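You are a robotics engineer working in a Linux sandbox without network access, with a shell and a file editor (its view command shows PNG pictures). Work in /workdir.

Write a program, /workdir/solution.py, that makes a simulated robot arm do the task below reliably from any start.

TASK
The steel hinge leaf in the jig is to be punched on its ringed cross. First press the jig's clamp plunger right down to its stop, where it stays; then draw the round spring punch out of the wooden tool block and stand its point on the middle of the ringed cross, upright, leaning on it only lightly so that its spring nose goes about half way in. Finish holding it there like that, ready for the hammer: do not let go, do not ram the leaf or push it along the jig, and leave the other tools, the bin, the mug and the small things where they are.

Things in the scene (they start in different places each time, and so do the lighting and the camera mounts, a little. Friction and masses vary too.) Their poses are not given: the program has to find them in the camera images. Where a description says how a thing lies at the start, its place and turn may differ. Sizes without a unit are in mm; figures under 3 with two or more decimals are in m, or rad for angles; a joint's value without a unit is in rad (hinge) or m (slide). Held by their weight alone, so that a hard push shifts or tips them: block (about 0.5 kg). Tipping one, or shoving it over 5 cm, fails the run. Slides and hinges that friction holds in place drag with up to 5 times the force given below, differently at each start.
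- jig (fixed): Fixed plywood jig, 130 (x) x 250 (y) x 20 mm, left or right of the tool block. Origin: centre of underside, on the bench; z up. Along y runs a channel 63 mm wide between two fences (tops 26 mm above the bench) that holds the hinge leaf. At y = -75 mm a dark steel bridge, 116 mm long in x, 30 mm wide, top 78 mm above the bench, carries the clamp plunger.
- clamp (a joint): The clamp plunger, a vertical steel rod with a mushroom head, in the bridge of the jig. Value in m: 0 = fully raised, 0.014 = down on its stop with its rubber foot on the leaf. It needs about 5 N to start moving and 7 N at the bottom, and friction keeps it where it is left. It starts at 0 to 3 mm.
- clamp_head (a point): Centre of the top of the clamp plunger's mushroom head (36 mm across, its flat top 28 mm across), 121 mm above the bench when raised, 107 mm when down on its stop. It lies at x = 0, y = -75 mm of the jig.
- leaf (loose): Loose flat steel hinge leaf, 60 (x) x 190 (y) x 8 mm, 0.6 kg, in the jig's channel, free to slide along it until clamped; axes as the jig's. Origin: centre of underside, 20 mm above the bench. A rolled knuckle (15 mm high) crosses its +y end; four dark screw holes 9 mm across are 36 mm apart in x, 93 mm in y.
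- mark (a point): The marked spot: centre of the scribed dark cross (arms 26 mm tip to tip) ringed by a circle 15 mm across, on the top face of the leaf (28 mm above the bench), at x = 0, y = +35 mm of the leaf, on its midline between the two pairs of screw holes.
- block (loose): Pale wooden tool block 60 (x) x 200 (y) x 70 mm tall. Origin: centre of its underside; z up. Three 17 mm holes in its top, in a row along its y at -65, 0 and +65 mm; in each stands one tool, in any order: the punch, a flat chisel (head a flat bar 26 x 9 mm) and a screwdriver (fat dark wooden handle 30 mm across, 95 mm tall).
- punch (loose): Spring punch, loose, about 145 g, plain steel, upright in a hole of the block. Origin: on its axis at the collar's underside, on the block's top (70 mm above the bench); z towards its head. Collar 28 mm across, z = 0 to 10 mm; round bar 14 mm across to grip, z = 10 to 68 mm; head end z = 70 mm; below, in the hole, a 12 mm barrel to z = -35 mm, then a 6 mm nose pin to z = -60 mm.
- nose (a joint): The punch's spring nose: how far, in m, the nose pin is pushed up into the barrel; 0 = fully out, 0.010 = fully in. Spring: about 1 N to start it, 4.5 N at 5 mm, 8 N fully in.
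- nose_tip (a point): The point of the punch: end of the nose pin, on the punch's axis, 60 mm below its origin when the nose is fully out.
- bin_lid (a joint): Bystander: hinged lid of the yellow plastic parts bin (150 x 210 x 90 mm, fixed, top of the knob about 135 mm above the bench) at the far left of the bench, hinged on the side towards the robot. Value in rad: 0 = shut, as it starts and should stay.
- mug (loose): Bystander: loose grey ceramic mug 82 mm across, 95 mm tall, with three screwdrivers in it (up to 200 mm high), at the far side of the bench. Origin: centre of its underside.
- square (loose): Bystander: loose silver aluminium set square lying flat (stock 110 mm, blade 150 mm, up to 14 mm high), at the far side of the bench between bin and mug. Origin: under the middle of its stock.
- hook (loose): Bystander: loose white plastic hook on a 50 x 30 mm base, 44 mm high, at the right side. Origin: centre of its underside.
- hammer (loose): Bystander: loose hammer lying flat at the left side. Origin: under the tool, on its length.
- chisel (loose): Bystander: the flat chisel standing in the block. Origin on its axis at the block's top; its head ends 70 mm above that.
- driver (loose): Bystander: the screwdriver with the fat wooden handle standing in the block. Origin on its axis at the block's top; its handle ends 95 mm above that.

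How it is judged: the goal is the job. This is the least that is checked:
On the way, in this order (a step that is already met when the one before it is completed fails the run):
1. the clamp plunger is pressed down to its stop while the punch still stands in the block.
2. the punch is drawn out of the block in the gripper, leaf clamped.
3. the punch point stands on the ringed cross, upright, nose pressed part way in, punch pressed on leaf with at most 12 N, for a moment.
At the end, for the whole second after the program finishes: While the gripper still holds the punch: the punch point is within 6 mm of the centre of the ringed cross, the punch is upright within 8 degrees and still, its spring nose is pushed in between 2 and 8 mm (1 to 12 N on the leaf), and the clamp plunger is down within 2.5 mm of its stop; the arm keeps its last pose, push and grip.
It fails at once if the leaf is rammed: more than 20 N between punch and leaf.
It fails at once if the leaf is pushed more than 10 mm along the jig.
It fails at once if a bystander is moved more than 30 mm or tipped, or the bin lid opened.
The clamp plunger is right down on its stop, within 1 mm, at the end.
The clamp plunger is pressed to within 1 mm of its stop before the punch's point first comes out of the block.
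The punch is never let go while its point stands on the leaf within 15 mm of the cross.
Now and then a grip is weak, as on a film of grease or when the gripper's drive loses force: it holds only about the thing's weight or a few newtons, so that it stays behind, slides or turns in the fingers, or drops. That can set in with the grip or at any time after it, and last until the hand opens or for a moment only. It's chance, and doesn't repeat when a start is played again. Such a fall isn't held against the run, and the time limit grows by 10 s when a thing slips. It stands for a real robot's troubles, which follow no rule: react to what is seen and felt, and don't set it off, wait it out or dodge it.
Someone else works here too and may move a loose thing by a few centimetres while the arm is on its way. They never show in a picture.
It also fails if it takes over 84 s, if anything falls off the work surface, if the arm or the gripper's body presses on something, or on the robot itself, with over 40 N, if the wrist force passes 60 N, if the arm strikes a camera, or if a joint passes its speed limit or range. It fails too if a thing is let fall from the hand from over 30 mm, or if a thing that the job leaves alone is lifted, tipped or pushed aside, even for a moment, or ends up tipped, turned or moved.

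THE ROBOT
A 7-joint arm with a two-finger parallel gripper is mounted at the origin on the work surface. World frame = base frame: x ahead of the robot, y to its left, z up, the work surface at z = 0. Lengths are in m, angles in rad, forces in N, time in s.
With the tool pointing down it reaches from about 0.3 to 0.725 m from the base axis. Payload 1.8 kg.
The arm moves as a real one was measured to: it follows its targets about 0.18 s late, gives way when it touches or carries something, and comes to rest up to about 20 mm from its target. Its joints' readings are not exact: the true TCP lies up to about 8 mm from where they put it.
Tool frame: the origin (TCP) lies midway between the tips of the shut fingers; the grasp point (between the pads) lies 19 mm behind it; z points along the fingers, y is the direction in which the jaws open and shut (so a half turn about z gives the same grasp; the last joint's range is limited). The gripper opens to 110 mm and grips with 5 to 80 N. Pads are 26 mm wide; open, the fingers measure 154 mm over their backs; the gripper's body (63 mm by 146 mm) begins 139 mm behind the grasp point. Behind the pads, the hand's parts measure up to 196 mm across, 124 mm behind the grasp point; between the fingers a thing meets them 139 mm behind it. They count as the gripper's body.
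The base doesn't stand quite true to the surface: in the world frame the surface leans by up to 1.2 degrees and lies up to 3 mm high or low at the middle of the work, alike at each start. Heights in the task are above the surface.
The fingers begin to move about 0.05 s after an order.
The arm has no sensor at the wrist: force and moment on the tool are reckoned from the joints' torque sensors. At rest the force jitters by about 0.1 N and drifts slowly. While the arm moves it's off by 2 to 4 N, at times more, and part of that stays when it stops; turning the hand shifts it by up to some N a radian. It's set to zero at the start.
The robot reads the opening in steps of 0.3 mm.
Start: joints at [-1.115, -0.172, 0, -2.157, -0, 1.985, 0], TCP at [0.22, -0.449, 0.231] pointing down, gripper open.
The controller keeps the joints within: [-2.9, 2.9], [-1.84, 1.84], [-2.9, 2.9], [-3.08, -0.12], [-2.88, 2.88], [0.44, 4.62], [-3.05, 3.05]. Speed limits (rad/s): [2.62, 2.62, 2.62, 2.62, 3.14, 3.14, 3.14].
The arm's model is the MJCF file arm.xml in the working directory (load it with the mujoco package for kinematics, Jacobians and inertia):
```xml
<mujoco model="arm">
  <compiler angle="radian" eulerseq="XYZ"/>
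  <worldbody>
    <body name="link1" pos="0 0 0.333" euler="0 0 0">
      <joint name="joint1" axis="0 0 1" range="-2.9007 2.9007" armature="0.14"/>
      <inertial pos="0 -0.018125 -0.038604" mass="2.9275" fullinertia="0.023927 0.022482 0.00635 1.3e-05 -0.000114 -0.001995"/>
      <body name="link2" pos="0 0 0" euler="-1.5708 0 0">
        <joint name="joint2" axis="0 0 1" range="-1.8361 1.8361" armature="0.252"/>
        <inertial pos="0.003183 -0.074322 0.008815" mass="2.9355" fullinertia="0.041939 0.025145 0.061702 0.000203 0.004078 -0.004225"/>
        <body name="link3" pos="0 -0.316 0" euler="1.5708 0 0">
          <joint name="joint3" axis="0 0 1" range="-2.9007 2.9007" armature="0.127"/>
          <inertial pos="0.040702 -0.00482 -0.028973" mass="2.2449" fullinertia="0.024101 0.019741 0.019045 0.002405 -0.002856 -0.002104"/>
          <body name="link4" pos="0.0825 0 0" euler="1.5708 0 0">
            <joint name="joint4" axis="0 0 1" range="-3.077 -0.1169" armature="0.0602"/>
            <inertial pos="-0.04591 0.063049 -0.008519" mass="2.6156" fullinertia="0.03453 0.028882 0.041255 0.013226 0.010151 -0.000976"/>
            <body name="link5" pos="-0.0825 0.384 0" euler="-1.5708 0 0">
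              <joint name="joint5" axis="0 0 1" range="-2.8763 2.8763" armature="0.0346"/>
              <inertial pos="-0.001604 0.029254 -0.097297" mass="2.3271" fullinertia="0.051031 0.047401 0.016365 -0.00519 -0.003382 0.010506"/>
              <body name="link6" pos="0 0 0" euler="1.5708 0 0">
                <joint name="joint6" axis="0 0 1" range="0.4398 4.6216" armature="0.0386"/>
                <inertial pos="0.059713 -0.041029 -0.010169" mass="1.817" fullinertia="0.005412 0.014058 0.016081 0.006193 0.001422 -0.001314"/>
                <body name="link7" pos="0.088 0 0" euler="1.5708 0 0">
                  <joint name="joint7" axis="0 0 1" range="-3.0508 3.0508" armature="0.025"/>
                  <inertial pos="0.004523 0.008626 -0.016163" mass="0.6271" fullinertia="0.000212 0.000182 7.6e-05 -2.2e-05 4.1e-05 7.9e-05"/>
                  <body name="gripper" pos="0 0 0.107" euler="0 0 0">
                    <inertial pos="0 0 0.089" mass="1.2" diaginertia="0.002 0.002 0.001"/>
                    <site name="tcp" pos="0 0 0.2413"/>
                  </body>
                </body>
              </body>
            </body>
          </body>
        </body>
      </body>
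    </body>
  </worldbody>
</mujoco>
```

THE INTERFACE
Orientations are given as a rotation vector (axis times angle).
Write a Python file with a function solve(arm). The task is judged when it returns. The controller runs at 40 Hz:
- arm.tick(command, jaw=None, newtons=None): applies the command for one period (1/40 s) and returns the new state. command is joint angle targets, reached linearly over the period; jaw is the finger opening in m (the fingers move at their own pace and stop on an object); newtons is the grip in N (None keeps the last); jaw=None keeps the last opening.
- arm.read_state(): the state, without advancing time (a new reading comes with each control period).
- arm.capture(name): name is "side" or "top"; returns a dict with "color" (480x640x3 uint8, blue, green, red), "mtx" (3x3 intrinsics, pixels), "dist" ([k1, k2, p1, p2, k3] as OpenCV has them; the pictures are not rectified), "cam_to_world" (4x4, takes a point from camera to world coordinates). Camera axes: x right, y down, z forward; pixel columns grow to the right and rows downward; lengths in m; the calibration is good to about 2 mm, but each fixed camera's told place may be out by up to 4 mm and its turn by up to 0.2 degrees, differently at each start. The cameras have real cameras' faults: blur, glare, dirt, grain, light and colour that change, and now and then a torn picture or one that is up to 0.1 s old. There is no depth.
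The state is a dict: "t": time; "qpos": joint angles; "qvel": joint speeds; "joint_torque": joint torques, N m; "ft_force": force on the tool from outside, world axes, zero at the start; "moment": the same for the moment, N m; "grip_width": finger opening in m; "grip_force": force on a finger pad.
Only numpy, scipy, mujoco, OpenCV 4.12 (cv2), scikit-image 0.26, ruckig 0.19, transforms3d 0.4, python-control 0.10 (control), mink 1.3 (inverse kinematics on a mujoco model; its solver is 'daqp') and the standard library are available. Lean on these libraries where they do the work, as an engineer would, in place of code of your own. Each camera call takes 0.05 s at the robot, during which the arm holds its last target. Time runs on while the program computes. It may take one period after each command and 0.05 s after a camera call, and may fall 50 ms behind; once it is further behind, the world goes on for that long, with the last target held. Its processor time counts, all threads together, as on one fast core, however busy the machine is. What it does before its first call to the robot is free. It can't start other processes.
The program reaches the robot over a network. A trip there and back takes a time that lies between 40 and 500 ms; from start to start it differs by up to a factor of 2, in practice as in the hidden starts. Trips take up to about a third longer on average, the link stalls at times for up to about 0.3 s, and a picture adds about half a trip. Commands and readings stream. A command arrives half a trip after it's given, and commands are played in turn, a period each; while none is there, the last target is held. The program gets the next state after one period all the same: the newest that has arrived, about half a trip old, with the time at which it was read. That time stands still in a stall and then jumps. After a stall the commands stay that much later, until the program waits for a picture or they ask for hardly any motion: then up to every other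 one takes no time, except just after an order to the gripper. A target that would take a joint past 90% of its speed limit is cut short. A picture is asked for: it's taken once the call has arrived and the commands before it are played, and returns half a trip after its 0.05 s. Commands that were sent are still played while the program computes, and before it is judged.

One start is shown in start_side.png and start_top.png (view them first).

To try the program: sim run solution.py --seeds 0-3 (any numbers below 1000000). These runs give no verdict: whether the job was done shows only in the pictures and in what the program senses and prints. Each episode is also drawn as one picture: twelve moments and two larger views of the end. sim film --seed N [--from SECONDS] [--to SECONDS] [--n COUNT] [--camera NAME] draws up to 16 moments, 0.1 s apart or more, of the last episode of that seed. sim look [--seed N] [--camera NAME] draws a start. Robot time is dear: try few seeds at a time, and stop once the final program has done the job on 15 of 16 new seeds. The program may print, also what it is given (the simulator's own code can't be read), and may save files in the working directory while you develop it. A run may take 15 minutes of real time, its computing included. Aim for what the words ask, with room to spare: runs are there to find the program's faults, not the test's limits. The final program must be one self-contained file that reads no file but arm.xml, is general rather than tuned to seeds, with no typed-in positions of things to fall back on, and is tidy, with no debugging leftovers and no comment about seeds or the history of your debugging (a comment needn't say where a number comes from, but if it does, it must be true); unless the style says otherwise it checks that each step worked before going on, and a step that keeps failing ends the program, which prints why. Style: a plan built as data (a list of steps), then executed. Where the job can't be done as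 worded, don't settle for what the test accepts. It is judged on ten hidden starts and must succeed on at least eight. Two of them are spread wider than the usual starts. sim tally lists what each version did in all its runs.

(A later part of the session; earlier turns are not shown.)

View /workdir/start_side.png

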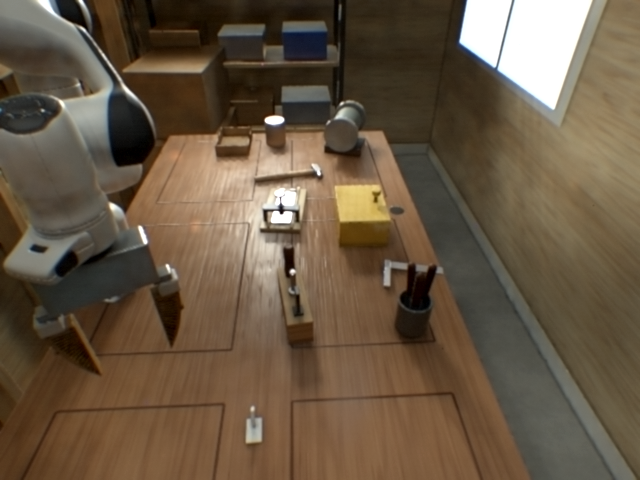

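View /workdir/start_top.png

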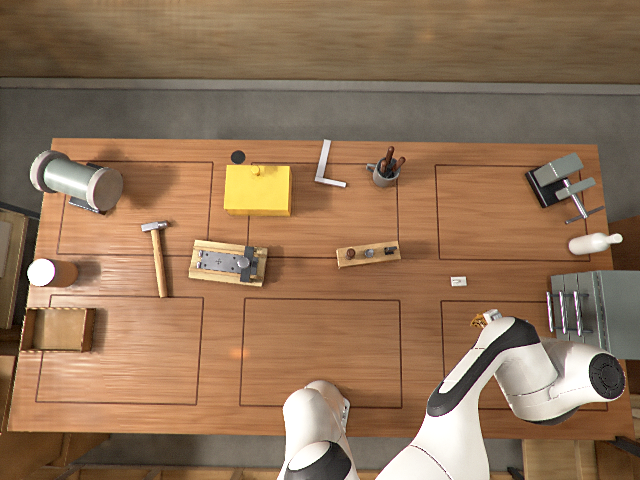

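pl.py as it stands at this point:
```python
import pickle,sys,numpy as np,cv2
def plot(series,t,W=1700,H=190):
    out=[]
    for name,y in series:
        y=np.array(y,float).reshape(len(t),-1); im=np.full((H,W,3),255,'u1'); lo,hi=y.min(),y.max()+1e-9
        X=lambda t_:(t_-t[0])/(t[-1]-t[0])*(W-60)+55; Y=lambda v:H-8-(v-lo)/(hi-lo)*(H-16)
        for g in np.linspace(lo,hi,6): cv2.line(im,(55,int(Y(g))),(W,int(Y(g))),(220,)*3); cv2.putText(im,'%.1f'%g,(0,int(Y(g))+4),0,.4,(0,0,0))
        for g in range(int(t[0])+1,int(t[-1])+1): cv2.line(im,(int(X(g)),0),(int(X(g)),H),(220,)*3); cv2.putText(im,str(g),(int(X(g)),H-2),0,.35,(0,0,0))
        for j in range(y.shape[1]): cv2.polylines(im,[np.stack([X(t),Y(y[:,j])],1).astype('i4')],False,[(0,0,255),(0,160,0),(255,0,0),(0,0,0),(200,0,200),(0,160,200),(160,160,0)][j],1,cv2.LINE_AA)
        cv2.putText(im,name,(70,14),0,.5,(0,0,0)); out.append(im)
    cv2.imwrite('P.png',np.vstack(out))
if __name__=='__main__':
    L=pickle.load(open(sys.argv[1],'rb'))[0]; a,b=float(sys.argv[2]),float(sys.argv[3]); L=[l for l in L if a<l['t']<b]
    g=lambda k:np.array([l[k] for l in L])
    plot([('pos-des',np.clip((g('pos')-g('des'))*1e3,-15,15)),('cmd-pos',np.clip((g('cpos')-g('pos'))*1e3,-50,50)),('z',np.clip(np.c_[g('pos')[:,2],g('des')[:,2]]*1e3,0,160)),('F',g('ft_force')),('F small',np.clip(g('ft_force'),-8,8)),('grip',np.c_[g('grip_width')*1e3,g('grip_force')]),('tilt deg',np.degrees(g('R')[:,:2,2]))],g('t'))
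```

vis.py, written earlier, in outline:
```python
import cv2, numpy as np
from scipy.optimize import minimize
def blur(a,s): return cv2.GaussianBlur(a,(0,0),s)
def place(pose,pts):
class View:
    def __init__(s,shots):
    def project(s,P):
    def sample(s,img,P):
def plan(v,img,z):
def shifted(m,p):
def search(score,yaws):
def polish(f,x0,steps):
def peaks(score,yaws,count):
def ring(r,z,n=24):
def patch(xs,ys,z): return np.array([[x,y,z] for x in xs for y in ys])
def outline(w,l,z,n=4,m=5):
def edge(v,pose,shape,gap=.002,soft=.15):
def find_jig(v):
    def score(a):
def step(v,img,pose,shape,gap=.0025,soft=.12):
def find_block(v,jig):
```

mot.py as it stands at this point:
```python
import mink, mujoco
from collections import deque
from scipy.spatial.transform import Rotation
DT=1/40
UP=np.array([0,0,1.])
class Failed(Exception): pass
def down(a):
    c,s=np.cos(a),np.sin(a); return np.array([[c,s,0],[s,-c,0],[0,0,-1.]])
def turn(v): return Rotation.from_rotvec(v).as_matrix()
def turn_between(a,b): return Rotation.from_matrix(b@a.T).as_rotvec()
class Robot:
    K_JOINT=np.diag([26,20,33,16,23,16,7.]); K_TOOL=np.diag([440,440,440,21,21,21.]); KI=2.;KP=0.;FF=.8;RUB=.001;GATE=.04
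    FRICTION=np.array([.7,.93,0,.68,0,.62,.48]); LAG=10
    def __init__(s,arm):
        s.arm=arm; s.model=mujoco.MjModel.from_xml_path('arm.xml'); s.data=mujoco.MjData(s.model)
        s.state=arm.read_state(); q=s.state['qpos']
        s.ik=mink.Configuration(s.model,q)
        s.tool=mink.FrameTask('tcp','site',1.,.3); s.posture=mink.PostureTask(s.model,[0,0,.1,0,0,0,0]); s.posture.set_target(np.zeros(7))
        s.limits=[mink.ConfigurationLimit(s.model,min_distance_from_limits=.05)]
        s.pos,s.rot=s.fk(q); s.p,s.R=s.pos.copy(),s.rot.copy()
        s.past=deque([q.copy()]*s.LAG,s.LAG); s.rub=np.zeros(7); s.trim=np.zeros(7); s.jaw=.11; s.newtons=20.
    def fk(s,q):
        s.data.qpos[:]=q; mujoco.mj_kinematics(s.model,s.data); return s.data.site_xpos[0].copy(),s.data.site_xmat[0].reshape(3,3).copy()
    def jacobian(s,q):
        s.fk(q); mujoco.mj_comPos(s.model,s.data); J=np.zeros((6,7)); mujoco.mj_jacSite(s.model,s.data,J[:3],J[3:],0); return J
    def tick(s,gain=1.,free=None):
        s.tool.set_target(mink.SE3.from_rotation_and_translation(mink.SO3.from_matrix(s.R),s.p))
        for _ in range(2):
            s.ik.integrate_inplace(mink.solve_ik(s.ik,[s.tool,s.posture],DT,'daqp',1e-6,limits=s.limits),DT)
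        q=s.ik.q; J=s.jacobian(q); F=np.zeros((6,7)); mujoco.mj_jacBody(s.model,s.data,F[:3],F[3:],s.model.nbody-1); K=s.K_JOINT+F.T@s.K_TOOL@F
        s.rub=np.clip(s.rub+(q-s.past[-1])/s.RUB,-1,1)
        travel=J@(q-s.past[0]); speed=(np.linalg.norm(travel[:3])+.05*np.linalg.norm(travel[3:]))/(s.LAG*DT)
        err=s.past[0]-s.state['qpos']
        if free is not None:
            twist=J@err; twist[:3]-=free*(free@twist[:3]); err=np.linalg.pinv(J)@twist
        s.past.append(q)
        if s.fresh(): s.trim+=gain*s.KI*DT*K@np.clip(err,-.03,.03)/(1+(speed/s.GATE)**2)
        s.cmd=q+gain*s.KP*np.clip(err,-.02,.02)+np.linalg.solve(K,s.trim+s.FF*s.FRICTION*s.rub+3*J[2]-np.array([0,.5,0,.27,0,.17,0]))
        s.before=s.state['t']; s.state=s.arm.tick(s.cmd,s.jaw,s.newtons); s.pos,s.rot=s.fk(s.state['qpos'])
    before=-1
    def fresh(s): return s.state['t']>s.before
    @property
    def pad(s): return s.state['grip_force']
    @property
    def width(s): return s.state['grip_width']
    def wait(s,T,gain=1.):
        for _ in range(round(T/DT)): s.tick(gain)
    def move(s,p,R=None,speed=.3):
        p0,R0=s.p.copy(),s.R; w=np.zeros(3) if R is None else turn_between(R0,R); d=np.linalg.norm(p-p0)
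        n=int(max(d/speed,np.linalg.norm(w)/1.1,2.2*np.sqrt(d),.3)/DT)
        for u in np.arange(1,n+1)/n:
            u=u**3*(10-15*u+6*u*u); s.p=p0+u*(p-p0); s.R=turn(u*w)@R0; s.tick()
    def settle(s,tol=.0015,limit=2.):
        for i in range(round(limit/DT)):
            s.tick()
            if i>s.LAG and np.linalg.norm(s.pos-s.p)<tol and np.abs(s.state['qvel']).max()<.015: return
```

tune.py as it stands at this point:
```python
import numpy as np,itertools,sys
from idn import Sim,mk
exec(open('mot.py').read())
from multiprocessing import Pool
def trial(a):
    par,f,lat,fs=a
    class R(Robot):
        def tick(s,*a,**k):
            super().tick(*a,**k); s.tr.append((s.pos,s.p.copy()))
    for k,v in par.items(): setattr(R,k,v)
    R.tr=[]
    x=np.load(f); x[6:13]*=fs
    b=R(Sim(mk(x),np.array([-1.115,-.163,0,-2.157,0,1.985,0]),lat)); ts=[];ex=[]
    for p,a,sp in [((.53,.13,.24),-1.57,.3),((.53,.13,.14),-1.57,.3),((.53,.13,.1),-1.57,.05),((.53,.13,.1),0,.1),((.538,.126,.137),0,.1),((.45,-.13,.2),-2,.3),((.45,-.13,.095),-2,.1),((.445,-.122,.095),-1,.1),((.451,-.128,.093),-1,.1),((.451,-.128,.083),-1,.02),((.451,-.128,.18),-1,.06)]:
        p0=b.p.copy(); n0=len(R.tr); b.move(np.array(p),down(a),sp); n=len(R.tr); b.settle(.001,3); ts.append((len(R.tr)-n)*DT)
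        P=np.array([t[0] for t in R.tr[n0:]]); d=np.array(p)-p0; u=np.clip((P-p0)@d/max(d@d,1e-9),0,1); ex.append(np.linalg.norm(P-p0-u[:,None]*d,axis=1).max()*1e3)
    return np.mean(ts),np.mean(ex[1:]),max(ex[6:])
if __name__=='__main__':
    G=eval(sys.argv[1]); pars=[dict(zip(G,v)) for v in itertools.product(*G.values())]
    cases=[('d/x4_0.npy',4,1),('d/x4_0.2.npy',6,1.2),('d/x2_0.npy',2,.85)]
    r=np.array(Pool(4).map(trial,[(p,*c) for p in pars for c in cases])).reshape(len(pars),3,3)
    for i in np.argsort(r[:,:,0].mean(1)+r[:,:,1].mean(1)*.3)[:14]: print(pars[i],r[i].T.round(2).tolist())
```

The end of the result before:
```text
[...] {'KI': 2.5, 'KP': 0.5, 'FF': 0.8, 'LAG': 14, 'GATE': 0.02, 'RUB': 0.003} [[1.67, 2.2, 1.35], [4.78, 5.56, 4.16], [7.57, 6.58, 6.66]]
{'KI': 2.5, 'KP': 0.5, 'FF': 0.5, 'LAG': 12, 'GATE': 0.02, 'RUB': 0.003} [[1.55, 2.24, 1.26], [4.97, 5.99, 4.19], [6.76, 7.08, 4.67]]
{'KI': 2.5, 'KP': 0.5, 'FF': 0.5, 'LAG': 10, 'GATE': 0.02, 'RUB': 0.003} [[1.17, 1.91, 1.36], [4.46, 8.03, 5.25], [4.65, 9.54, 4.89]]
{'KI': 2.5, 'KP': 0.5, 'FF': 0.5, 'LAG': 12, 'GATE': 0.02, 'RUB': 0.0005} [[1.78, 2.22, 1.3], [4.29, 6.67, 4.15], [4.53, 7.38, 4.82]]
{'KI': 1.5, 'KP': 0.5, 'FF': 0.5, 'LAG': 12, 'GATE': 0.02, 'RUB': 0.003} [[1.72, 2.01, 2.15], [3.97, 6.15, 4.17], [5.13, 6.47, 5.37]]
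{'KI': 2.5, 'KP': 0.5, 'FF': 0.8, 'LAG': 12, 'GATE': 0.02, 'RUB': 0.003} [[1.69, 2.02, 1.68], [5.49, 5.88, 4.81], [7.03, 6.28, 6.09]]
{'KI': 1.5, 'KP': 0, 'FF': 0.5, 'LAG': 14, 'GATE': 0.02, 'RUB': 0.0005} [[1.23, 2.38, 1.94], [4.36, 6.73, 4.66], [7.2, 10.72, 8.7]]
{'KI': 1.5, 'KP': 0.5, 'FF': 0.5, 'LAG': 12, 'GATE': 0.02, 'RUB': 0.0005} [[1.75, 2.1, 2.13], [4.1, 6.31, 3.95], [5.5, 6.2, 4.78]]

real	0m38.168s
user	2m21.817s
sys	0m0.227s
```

```bash
cd /workdir; python - <<'E'
s=open('mot.py').read()
s=s.replace("KI=2.;","D_JOINT=np.diag([3,4.5,3.7,3.7,2.2,1.5,.75]); D_TOOL=np.diag([49,49,49,2.5,2.5,2.5]); VF=1.;MIN=4;KI=2.;")
s=s.replace("err=s.past[0]-s.state['qpos']","errs=np.array(s.past)[:-s.MIN]-s.state['qpos']; err=errs[np.einsum('ij,jk,ik->i',errs,K,errs).argmin()]; drag=s.VF*(s.D_JOINT+F.T@s.D_TOOL@F)@(q-s.past[-1])/DT")
s=s.replace("s.trim+s.FF","drag+s.trim+s.FF")
open('mot.py','w').write(s)
E
export OMP_NUM_THREADS=1 OPENBLAS_NUM_THREADS=1; time python tune.py "dict(KI=[2,3.5],KP=[0.3,.8],FF=[.6,.85],LAG=[10,14],GATE=[.03,.1],RUB=[.0005,.002],VF=[.6,1])"
```

```text
{'KI': 2, 'KP': 0.8, 'FF': 0.6, 'LAG': 14, 'GATE': 0.1, 'RUB': 0.002, 'VF': 0.6} [[1.34, 1.54, 1.28], [4.86, 5.91, 4.5], [5.97, 6.73, 5.51]]
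{'KI': 3.5, 'KP': 0.8, 'FF': 0.6, 'LAG': 14, 'GATE': 0.1, 'RUB': 0.002, 'VF': 0.6} [[1.18, 1.95, 1.3], [4.58, 5.89, 4.0], [7.06, 8.83, 6.16]]
{'KI': 2, 'KP': 0.8, 'FF': 0.6, 'LAG': 14, 'GATE': 0.1, 'RUB': 0.0005, 'VF': 0.6} [[1.45, 1.58, 1.34], [4.91, 5.73, 4.26], [8.01, 7.96, 4.28]]
{'KI': 3.5, 'KP': 0.8, 'FF': 0.6, 'LAG': 14, 'GATE': 0.1, 'RUB': 0.0005, 'VF': 0.6} [[1.33, 2.07, 1.46], [4.69, 5.51, 4.05], [5.54, 7.3, 5.64]]
{'KI': 2, 'KP': 0.3, 'FF': 0.6, 'LAG': 10, 'GATE': 0.1, 'RUB': 0.002, 'VF': 0.6} [[1.08, 1.91, 1.48], [4.96, 5.65, 4.95], [5.66, 6.61, 6.54]]
{'KI': 3.5, 'KP': 0.8, 'FF': 0.6, 'LAG': 10, 'GATE': 0.03, 'RUB': 0.0005, 'VF': 0.6} [[1.46, 2.19, 1.28], [4.26, 5.77, 4.04], [6.39, 6.81, 6.18]]
{'KI': 2, 'KP': 0.3, 'FF': 0.6, 'LAG': 14, 'GATE': 0.1, 'RUB': 0.0005, 'VF': 0.6} [[1.18, 2.05, 1.52], [4.91, 5.16, 4.97], [5.53, 6.33, 6.95]]
{'KI': 2, 'KP': 0.3, 'FF': 0.6, 'LAG': 14, 'GATE': 0.1, 'RUB': 0.002, 'VF': 0.6} [[1.17, 2.1, 1.48], [4.93, 5.17, 4.98], [5.57, 6.34, 6.72]]
{'KI': 2, 'KP': 0.3, 'FF': 0.6, 'LAG': 10, 'GATE': 0.1, 'RUB': 0.0005, 'VF': 0.6} [[1.08, 1.86, 1.7], [4.95, 5.57, 5.13], [5.61, 6.9, 6.41]]
{'KI': 3.5, 'KP': 0.8, 'FF': 0.6, 'LAG': 14, 'GATE': 0.03, 'RUB': 0.002, 'VF': 0.6} [[1.23, 2.22, 1.34], [4.39, 6.41, 4.39], [6.69, 10.84, 5.85]]
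{'KI': 3.5, 'KP': 0.8, 'FF': 0.6, 'LAG': 10, 'GATE': 0.03, 'RUB': 0.002, 'VF': 0.6} [[1.35, 2.25, 1.3], [4.18, 6.84, 4.16], [6.64, 8.81, 5.86]]
{'KI': 3.5, 'KP': 0.8, 'FF': 0.6, 'LAG': 10, 'GATE': 0.1, 'RUB': 0.002, 'VF': 0.6} [[1.19, 2.28, 1.33], [4.43, 7.16, 3.95], [6.72, 10.59, 6.25]]
{'KI': 3.5, 'KP': 0.8, 'FF': 0.6, 'LAG': 14, 'GATE': 0.03, 'RUB': 0.0005, 'VF': 0.6} [[1.35, 2.19, 1.46], [4.35, 6.29, 4.37], [6.42, 10.76, 5.95]]
{'KI': 2, 'KP': 0.3, 'FF': 0.6, 'LAG': 10, 'GATE': 0.03, 'RUB': 0.0005, 'VF': 0.6} [[1.28, 2.09, 1.39], [5.12, 5.55, 5.19], [5.73, 6.39, 7.62]]

real	1m18.850s
user	4m31.744s
sys	0m0.288s
```

```bash
cd /workdir; cat > tr.py <<'E'
import sys
exec(open('tune.py').read().split("if __name__")[0].replace("s.tr.append((s.pos,s.p.copy()))","s.tr.append((s.pos,s.p.copy(),s.state['qpos']-s.past[-1],s.trim.copy(),s.rub.copy())); global TR; TR=s.tr"))
from pl import plot
print(trial((eval(sys.argv[1]),'d/x4_0.npy',4,1)))
g=lambda i:np.array([t[i] for t in TR])
plot([('e',np.clip((g(0)-g(1))*1e3,-10,10)),('z',g(1)*1e3),('eq',np.clip(g(2)*1e3,-20,20)),('trim',g(3)),('rub',g(4))],np.arange(len(TR))*DT)
E
python tr.py "dict(KI=2,KP=.3,FF=1,LAG=10,GATE=.1,RUB=.0005,VF=1)"
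```

View /workdir/P.png

```text
(np.float64(1.95), np.float64(8.504093882313647), np.float64(12.345434727363681))
```

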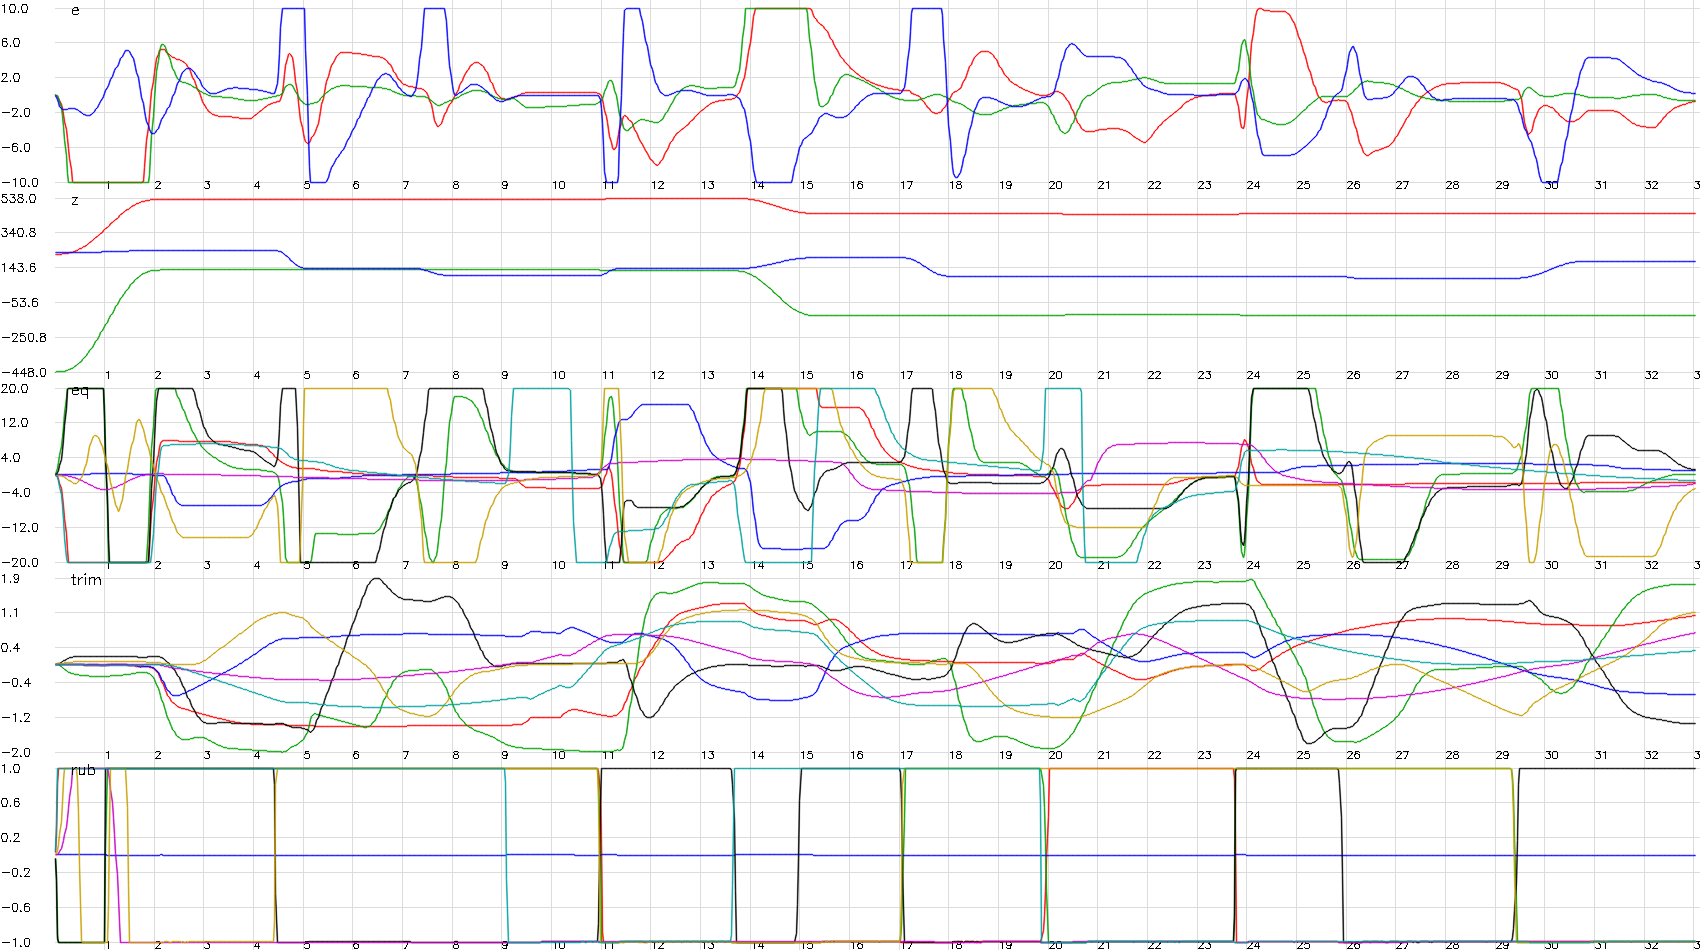

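```bash
cd /workdir; python - <<'E'
s=open('mot.py').read()
s=s.replace("s.rub=np.clip(s.rub+(q-s.past[-1])/s.RUB,-1,1)","")
s=s.replace("[.7,.93,0,.68,0,.62,.48]","[.7,.93,.6,.68,.6,.62,.48]").replace("VF=1.;","VF=1.;RE=1000;AF=1.;")
s=s.replace("        s.past.append(q)\n","""        s.rub=np.clip(s.rub+(q-s.past[-1])/s.RUB+gain*s.RE*DT*err,-1,1)
        mujoco.mj_forward(s.model,s.data); Ma=np.zeros(7); mujoco.mj_mulM(s.model,s.data,Ma,(q-2*s.past[-1]+s.past[-2])/DT**2); drag=drag+s.AF*Ma
        s.past.append(q)
""")
open('mot.py','w').write(s)
E
export OMP_NUM_THREADS=1 OPENBLAS_NUM_THREADS=1; time python tune.py "dict(KI=[1,2],KP=[0.3,.8],FF=[.7,.9],LAG=[11],GATE=[.05],RUB=[.0005],VF=[.7,1],AF=[0,1],RE=[300,1500])"
```

```text
{'KI': 1, 'KP': 0.8, 'FF': 0.9, 'LAG': 11, 'GATE': 0.05, 'RUB': 0.0005, 'VF': 1, 'AF': 1, 'RE': 1500} [[0.41, 0.48, 0.49], [1.05, 1.32, 1.0], [0.74, 1.71, 1.09]]
{'KI': 2, 'KP': 0.8, 'FF': 0.9, 'LAG': 11, 'GATE': 0.05, 'RUB': 0.0005, 'VF': 1, 'AF': 1, 'RE': 1500} [[0.48, 0.53, 0.65], [1.08, 1.41, 1.0], [0.87, 1.92, 1.04]]
{'KI': 1, 'KP': 0.3, 'FF': 0.9, 'LAG': 11, 'GATE': 0.05, 'RUB': 0.0005, 'VF': 0.7, 'AF': 1, 'RE': 1500} [[0.43, 0.75, 0.4], [1.08, 1.83, 1.08], [0.9, 2.14, 1.54]]
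{'KI': 1, 'KP': 0.3, 'FF': 0.9, 'LAG': 11, 'GATE': 0.05, 'RUB': 0.0005, 'VF': 0.7, 'AF': 1, 'RE': 300} [[0.42, 0.81, 0.38], [1.08, 1.98, 1.17], [0.88, 2.77, 1.68]]
{'KI': 1, 'KP': 0.3, 'FF': 0.9, 'LAG': 11, 'GATE': 0.05, 'RUB': 0.0005, 'VF': 1, 'AF': 1, 'RE': 1500} [[0.4, 0.9, 0.49], [1.09, 1.7, 1.02], [0.96, 2.22, 1.17]]
{'KI': 2, 'KP': 0.3, 'FF': 0.9, 'LAG': 11, 'GATE': 0.05, 'RUB': 0.0005, 'VF': 0.7, 'AF': 1, 'RE': 1500} [[0.47, 0.68, 0.51], [1.2, 1.75, 1.33], [1.11, 2.7, 1.71]]
{'KI': 2, 'KP': 0.3, 'FF': 0.9, 'LAG': 11, 'GATE': 0.05, 'RUB': 0.0005, 'VF': 1, 'AF': 1, 'RE': 1500} [[0.39, 0.66, 0.65], [1.21, 1.8, 1.17], [1.02, 2.4, 1.43]]
{'KI': 1, 'KP': 0.8, 'FF': 0.9, 'LAG': 11, 'GATE': 0.05, 'RUB': 0.0005, 'VF': 0.7, 'AF': 1, 'RE': 1500} [[0.52, 0.86, 0.5], [1.15, 1.47, 1.22], [1.2, 1.72, 1.53]]
{'KI': 2, 'KP': 0.8, 'FF': 0.7, 'LAG': 11, 'GATE': 0.05, 'RUB': 0.0005, 'VF': 1, 'AF': 1, 'RE': 1500} [[0.42, 0.81, 0.35], [1.38, 2.49, 1.02], [2.18, 3.52, 1.27]]
{'KI': 1, 'KP': 0.8, 'FF': 0.7, 'LAG': 11, 'GATE': 0.05, 'RUB': 0.0005, 'VF': 1, 'AF': 1, 'RE': 1500} [[0.4, 1.03, 0.35], [1.41, 2.47, 0.93], [1.94, 4.19, 1.2]]
{'KI': 1, 'KP': 0.8, 'FF': 0.9, 'LAG': 11, 'GATE': 0.05, 'RUB': 0.0005, 'VF': 1, 'AF': 1, 'RE': 300} [[0.76, 0.55, 0.74], [1.36, 1.41, 1.35], [0.98, 1.79, 1.18]]
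{'KI': 2, 'KP': 0.8, 'FF': 0.7, 'LAG': 11, 'GATE': 0.05, 'RUB': 0.0005, 'VF': 1, 'AF': 1, 'RE': 300} [[0.6, 0.84, 0.35], [1.56, 2.63, 1.1], [2.55, 4.42, 1.49]]
{'KI': 2, 'KP': 0.3, 'FF': 0.7, 'LAG': 11, 'GATE': 0.05, 'RUB': 0.0005, 'VF': 1, 'AF': 1, 'RE': 1500} [[0.53, 0.86, 0.38], [1.74, 2.55, 1.23], [2.77, 4.66, 1.6]]
{'KI': 1, 'KP': 0.8, 'FF': 0.7, 'LAG': 11, 'GATE': 0.05, 'RUB': 0.0005, 'VF': 1, 'AF': 1, 'RE': 300} [[0.47, 1.14, 0.35], [1.42, 2.58, 0.99], [1.95, 4.53, 1.4]]

real	0m32.681s
user	2m1.294s
sys	0m0.271s
```

```bash
cd /workdir; python - <<'E'
import pickle,numpy as np,cv2
np.set_printoptions(precision=2,suppress=True,linewidth=200)
R=[]
for k,segs in ((0,[(47.5,52,6)]),(1,[(34,48,14),(48,54,5)])):
  L,P=pickle.load(open(f'd/b{k}.pkl','rb'))
  for a,b,s in segs:
    for l in [l for l in L if a<l['t']<b][::s]: print('%.2f'%l['t'],l['pos']*1e3,l['ft_force'],l['moment'],'%.2f %.3f'%(l['grip_width']*1e3,l['grip_force']))
  print()
  from vis import View
  row=[]
  for p in P[2:]:
    v=View([p[3]]); l=min(L,key=lambda l:abs(l['t']-p[1]['t'])); u=v.project(l['pos']).astype(int)
    row.append(cv2.resize(p[3]['color'][u[1]-40:u[1]+70,u[0]-35:u[0]+35],None,fx=4,fy=4,interpolation=cv2.INTER_CUBIC))
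  R.append(np.hstack(row))
cv2.imwrite('T.png',np.vstack(R))
E
```

View /workdir/T.png

```text
47.53 [539.2  240.93 113.86] [1.82 4.35 0.48] [ 0.13 -0.17  0.38] 10.96 49.871
47.92 [538.83 240.83 112.82] [2.75 4.59 0.77] [ 0.14 -0.22  0.43] 10.96 49.871
48.08 [538.86 240.82 112.79] [2.84 4.64 0.85] [ 0.13 -0.23  0.43] 10.96 49.871
48.23 [538.83 240.8  112.49] [3.04 4.61 0.84] [ 0.13 -0.23  0.44] 10.96 49.871
48.37 [538.78 240.8  112.14] [3.   4.68 1.96] [ 0.06 -0.21  0.45] 10.96 49.871
48.52 [538.8  240.77 112.12] [3.   4.67 2.08] [ 0.09 -0.18  0.45] 10.96 49.871
48.67 [538.81 240.76 111.99] [2.75 4.73 2.33] [ 0.11 -0.13  0.44] 10.96 49.871
48.82 [538.78 240.75 111.65] [2.88 4.73 2.58] [ 0.12 -0.15  0.45] 10.96 49.871
48.97 [538.74 240.75 111.18] [2.93 4.52 3.29] [ 0.11 -0.16  0.43] 10.96 49.871
49.12 [538.71 240.74 110.71] [3.07 4.45 3.69] [ 0.12 -0.17  0.43] 10.96 49.871
49.27 [538.65 240.72 110.21] [2.85 4.74 4.14] [ 0.15 -0.16  0.45] 10.96 49.870
49.42 [538.59 240.69 109.73] [3.07 4.3  3.97] [ 0.17 -0.14  0.42] 10.96 49.868
49.58 [538.55 240.67 109.21] [3.23 4.51 4.46] [ 0.17 -0.13  0.42] 10.96 49.867
49.73 [538.59 240.68 108.48] [2.93 3.89 5.27] [ 0.15 -0.13  0.38] 10.96 49.866
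49.88 [538.67 240.7  107.59] [2.81 3.47 6.11] [ 0.15 -0.11  0.34] 10.96 49.867
50.02 [538.72 240.72 106.76] [2.31 3.86 6.64] [ 0.14 -0.07  0.36] 10.96 49.867
50.17 [538.79 240.74 106.02] [1.94 3.83 7.49] [ 0.14 -0.03  0.36] 10.96 49.867
50.33 [538.85 240.76 105.26] [1.48 4.12 8.03] [0.14 0.01 0.37] 10.96 49.867
50.48 [538.91 240.79 104.5 ] [1.47 4.11 8.95] [0.12 0.   0.37] 10.96 49.867
50.62 [538.98 240.83 103.74] [ 1.57  3.59 10.11] [ 0.09 -0.01  0.34] 10.96 49.867
50.77 [539.03 240.82 102.96] [ 1.8   3.42 10.59] [0.07 0.02 0.33] 10.96 49.867
50.92 [539.06 240.84 102.25] [ 1.8   3.99 10.8 ] [0.1  0.08 0.38] 10.96 49.867
51.08 [539.07 240.84 101.53] [ 1.8   4.41 11.39] [0.11 0.08 0.42] 10.96 49.870
51.22 [539.09 240.86 101.43] [ 1.69  4.38 11.52] [0.11 0.17 0.41] 10.96 49.870
51.38 [539.09 240.84 101.39] [ 1.57  4.42 11.87] [0.12 0.16 0.41] 10.96 49.870
51.52 [539.1  240.82 101.35] [ 1.51  4.41 12.15] [0.12 0.19 0.42] 10.96 49.870
51.67 [539.1  240.83 101.31] [ 1.43  4.41 12.58] [0.13 0.22 0.42] 10.96 49.870
51.83 [539.1  240.82 101.27] [ 1.45  4.46 12.97] [0.15 0.23 0.41] 10.96 49.870
51.97 [539.12 240.81 101.23] [ 1.38  4.55 13.26] [0.14 0.24 0.42] 10.96 49.870

34.01 [535.5 264.3  88. ] [-0.43 -2.09  0.96] [ 0.14 -0.02  0.14] 55.90 0.000
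34.36 [536.96 261.89  88.45] [-0.38 -0.67 -0.89] [ 0.11 -0.14  0.05] 55.90 0.000
34.71 [540.97 258.94  94.19] [-1.02 -0.48 -2.41] [ 0.11 -0.29  0.  ] 55.90 0.000
35.06 [541.44 257.96  98.54] [-0.64 -1.56 -2.35] [ 0.15 -0.26  0.1 ] 55.90 0.000
35.41 [536.57 257.67 102.62] [ 1.53 -2.08 -2.24] [ 0.18 -0.16  0.18] 55.90 0.000
35.75 [530.92 255.89 100.12] [ 2.58 -0.16 -0.25] [0.06 0.04 0.05] 25.48 0.000
36.11 [526.77 253.71  93.86] [1.42 0.21 0.57] [0.03 0.06 0.02] 21.10 0.000
36.45 [528.68 254.49  84.91] [-1.18 -0.81  1.54] [0.03 0.09 0.05] 21.10 0.000
36.81 [526.22 253.31  83.27] [ 0.3  -1.13  0.5 ] [0.07 0.03 0.09] 21.10 0.000
37.16 [526.2  253.29  83.24] [ 0.3  -1.21  0.36] [0.07 0.05 0.11] 21.10 0.000
37.51 [525.14 252.78  80.5 ] [ 0.44 -0.84  1.57] [0.03 0.1  0.07] 21.10 0.025
37.86 [525.2  252.81  80.07] [ 0.98 -1.55  2.81] [0.11 0.03 0.14] 21.10 0.338
38.21 [526.06 252.75  80.13] [ 0.96 -1.51  1.87] [ 0.13 -0.18  0.12] 10.69 21.412
38.84 [526.09 252.7   80.08] [ 1.01 -1.3   1.22] [ 0.16 -0.32  0.11] 12.88 4.008
39.19 [526.39 252.86  91.7 ] [-0.4  -1.   -2.72] [ 0.15 -0.29  0.06] 12.88 4.064
39.53 [529.57 254.37 118.95] [ 0.23 -1.38 -3.89] [ 0.19 -0.33  0.11] 12.06 4.061
39.89 [530.44 254.75 148.95] [-0.83 -0.   -2.74] [ 0.11 -0.33 -0.02] 0.55 0.000
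40.23 [528.71 253.89 161.94] [-0.   -1.33 -3.93] [ 0.15 -0.22  0.09] 0.55 0.000
40.84 [527.62 253.33 266.73] [-0.6  -0.33 -1.58] [ 0.09 -0.19  0.01] 0.55 0.000
41.19 [528.7  240.89 256.48] [-0.7   1.9   0.64] [ 0.21 -0.03 -0.06] 0.55 0.000
41.55 [535.19 124.24 253.58] [ 1.66  2.99 -0.96] [ 0.23 -0.14 -0.06] 0.55 0.000
41.89 [526.25 -67.39 257.99] [-0.43  1.18  0.48] [-0.32 -0.02 -0.12] 0.55 0.000
42.24 [ 517.59 -165.28  255.44] [-0.88  0.24  0.85] [-0.38  0.03 -0.06] 0.55 0.000
42.59 [ 521.97 -162.2   242.66] [0.29 0.87 5.2 ] [-0.23  0.02  0.  ] 0.55 0.000
42.95 [ 518.33 -160.03  174.62] [-1.08  0.17 -0.55] [-0.07 -0.01 -0.08] 0.55 0.000
43.29 [ 519.62 -159.79  171.88] [-1.75 -0.08 -1.36] [ 0.12 -0.07 -0.13] 0.55 0.000
43.65 [ 522.19 -158.48  178.57] [-0.17  1.31 -1.32] [ 0.1   0.03 -0.03] 0.55 0.000
44.00 [ 523.75 -158.91  181.21] [-0.32  1.18 -1.21] [ 0.08  0.01 -0.04] 0.55 0.000
44.65 [ 523.82 -158.85  181.26] [-0.34  1.23 -1.32] [ 0.09  0.03 -0.03] 0.55 0.000
44.99 [ 523.06 -158.36  178.88] [-0.43  0.36  1.53] [-0.05  0.04 -0.03] 0.55 0.000
45.35 [ 522.76 -158.02  147.49] [-0.56  1.76  1.24] [-0.14  0.   -0.06] 0.55 0.000
45.70 [ 522.41 -157.86  121.66] [ 0.15 -0.29  0.45] [-0.04  0.03  0.01] 0.55 0.000
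46.05 [ 523.39 -158.19  119.47] [0.58 0.16 0.77] [-0.04  0.04  0.03] 0.55 0.000
46.40 [ 523.32 -158.22  116.75] [0.69 1.06 1.03] [-0.09  0.07  0.05] 0.55 0.000
46.99 [ 522.68 -158.04  115.06] [1.09 1.02 0.63] [-0.05  0.08  0.07] 0.55 0.000
47.34 [ 522.55 -158.    114.62] [1.   0.6  0.78] [-0.05  0.07  0.07] 0.55 0.000
47.69 [ 522.26 -157.92  113.55] [1.14 0.56 0.95] [-0.05  0.08  0.08] 0.55 0.000
48.02 [ 522.5  -157.99  111.52] [1.43 1.16 1.08] [-0.1   0.09  0.09] 0.55 0.000
48.14 [ 522.64 -158.01  110.65] [1.23 1.29 0.88] [-0.09  0.08  0.08] 0.55 0.000
48.27 [ 522.75 -158.07  109.84] [1.42 0.95 0.82] [-0.07  0.09  0.1 ] 0.55 0.000
48.38 [ 522.85 -158.1   109.19] [1.25 1.05 0.97] [-0.08  0.08  0.09] 0.55 0.000
48.52 [ 522.91 -158.12  108.5 ] [1.3  0.63 1.39] [-0.1   0.09  0.09] 0.55 0.000
48.63 [ 522.93 -158.11  107.94] [1.24 0.45 1.28] [-0.08  0.09  0.09] 0.55 0.000
48.75 [ 522.93 -158.11  107.41] [1.47 0.76 1.18] [-0.08  0.09  0.1 ] 0.55 0.000
48.88 [ 522.91 -158.09  106.79] [1.1  0.89 1.26] [-0.1   0.09  0.08] 0.55 0.000
49.02 [ 522.87 -158.09  106.19] [1.13 1.25 1.47] [-0.12  0.09  0.07] 0.55 0.000
49.13 [ 522.86 -158.07  105.68] [1.16 1.43 1.  ] [-0.1   0.07  0.06] 0.55 0.000
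49.27 [ 522.84 -158.07  105.03] [0.97 1.32 0.98] [-0.08  0.08  0.06] 0.55 0.000
49.39 [ 522.83 -158.06  104.37] [0.9  0.96 0.57] [-0.05  0.07  0.06] 0.55 0.000
49.52 [ 522.81 -158.06  103.68] [1.06 1.1  0.44] [-0.04  0.08  0.07] 0.55 0.000
49.64 [ 522.81 -158.06  103.  ] [1.06 1.28 0.9 ] [-0.08  0.08  0.07] 0.55 0.000
49.76 [ 522.83 -158.08  102.42] [0.75 1.54 0.72] [-0.08  0.06  0.04] 0.55 0.000
49.89 [ 522.83 -158.06  101.72] [0.92 1.73 0.75] [-0.09  0.07  0.05] 0.55 0.000
50.02 [ 522.85 -158.07  101.11] [0.74 1.46 0.9 ] [-0.1   0.07  0.03] 0.55 0.000
50.14 [ 522.84 -158.07  100.47] [0.71 1.53 0.86] [-0.09  0.07  0.05] 0.55 0.000
50.27 [ 522.84 -158.07   99.84] [0.72 1.63 0.91] [-0.1   0.07  0.04] 0.55 0.000
50.39 [ 522.84 -158.06   99.21] [0.61 2.   1.61] [-0.16  0.07  0.03] 0.55 0.000
50.52 [ 522.85 -158.07   98.6 ] [0.73 1.94 1.54] [-0.17  0.07  0.05] 0.55 0.000
50.64 [ 522.85 -158.07   97.97] [0.86 1.67 1.27] [-0.13  0.07  0.05] 0.55 0.000
50.77 [ 522.85 -158.06   97.34] [1.01 1.82 1.12] [-0.12  0.07  0.06] 0.55 0.000
50.88 [ 522.85 -158.05   96.76] [0.98 2.01 1.27] [-0.13  0.08  0.05] 0.55 0.000
51.01 [ 522.84 -158.06   96.13] [0.58 2.26 1.64] [-0.17  0.08  0.02] 0.55 0.000
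51.14 [ 522.85 -158.03   95.46] [0.65 2.62 1.53] [-0.18  0.06  0.03] 0.55 0.000
51.26 [ 522.85 -158.06   94.88] [0.6  2.9  1.13] [-0.17  0.05  0.03] 0.55 0.000
51.39 [ 522.83 -158.04   94.21] [0.77 2.78 1.11] [-0.15  0.06  0.04] 0.55 0.000
51.52 [ 522.84 -158.06   93.59] [1.24 2.54 1.47] [-0.17  0.09  0.08] 0.55 0.000
51.64 [ 522.84 -158.04   92.95] [0.94 2.37 1.8 ] [-0.2   0.09  0.06] 0.55 0.000
51.77 [ 522.84 -158.06   92.34] [0.4  2.03 1.38] [-0.15  0.06  0.02] 0.55 0.000
51.89 [ 522.8  -158.03   91.96] [0.5  2.35 1.12] [-0.14  0.06  0.02] 0.55 0.000
52.02 [ 522.81 -158.03   91.87] [0.51 2.27 1.46] [-0.17  0.06  0.02] 0.55 0.000
52.14 [ 522.82 -158.04   91.87] [0.61 2.36 1.51] [-0.18  0.07  0.04] 0.55 0.000
52.27 [ 522.82 -158.05   91.88] [0.65 2.37 1.54] [-0.17  0.07  0.02] 0.55 0.000
52.39 [ 522.82 -158.04   91.88] [0.59 2.39 1.54] [-0.17  0.07  0.03] 0.55 0.000
52.52 [ 522.82 -158.05   91.89] [0.62 2.36 1.54] [-0.18  0.07  0.03] 0.55 0.000
```

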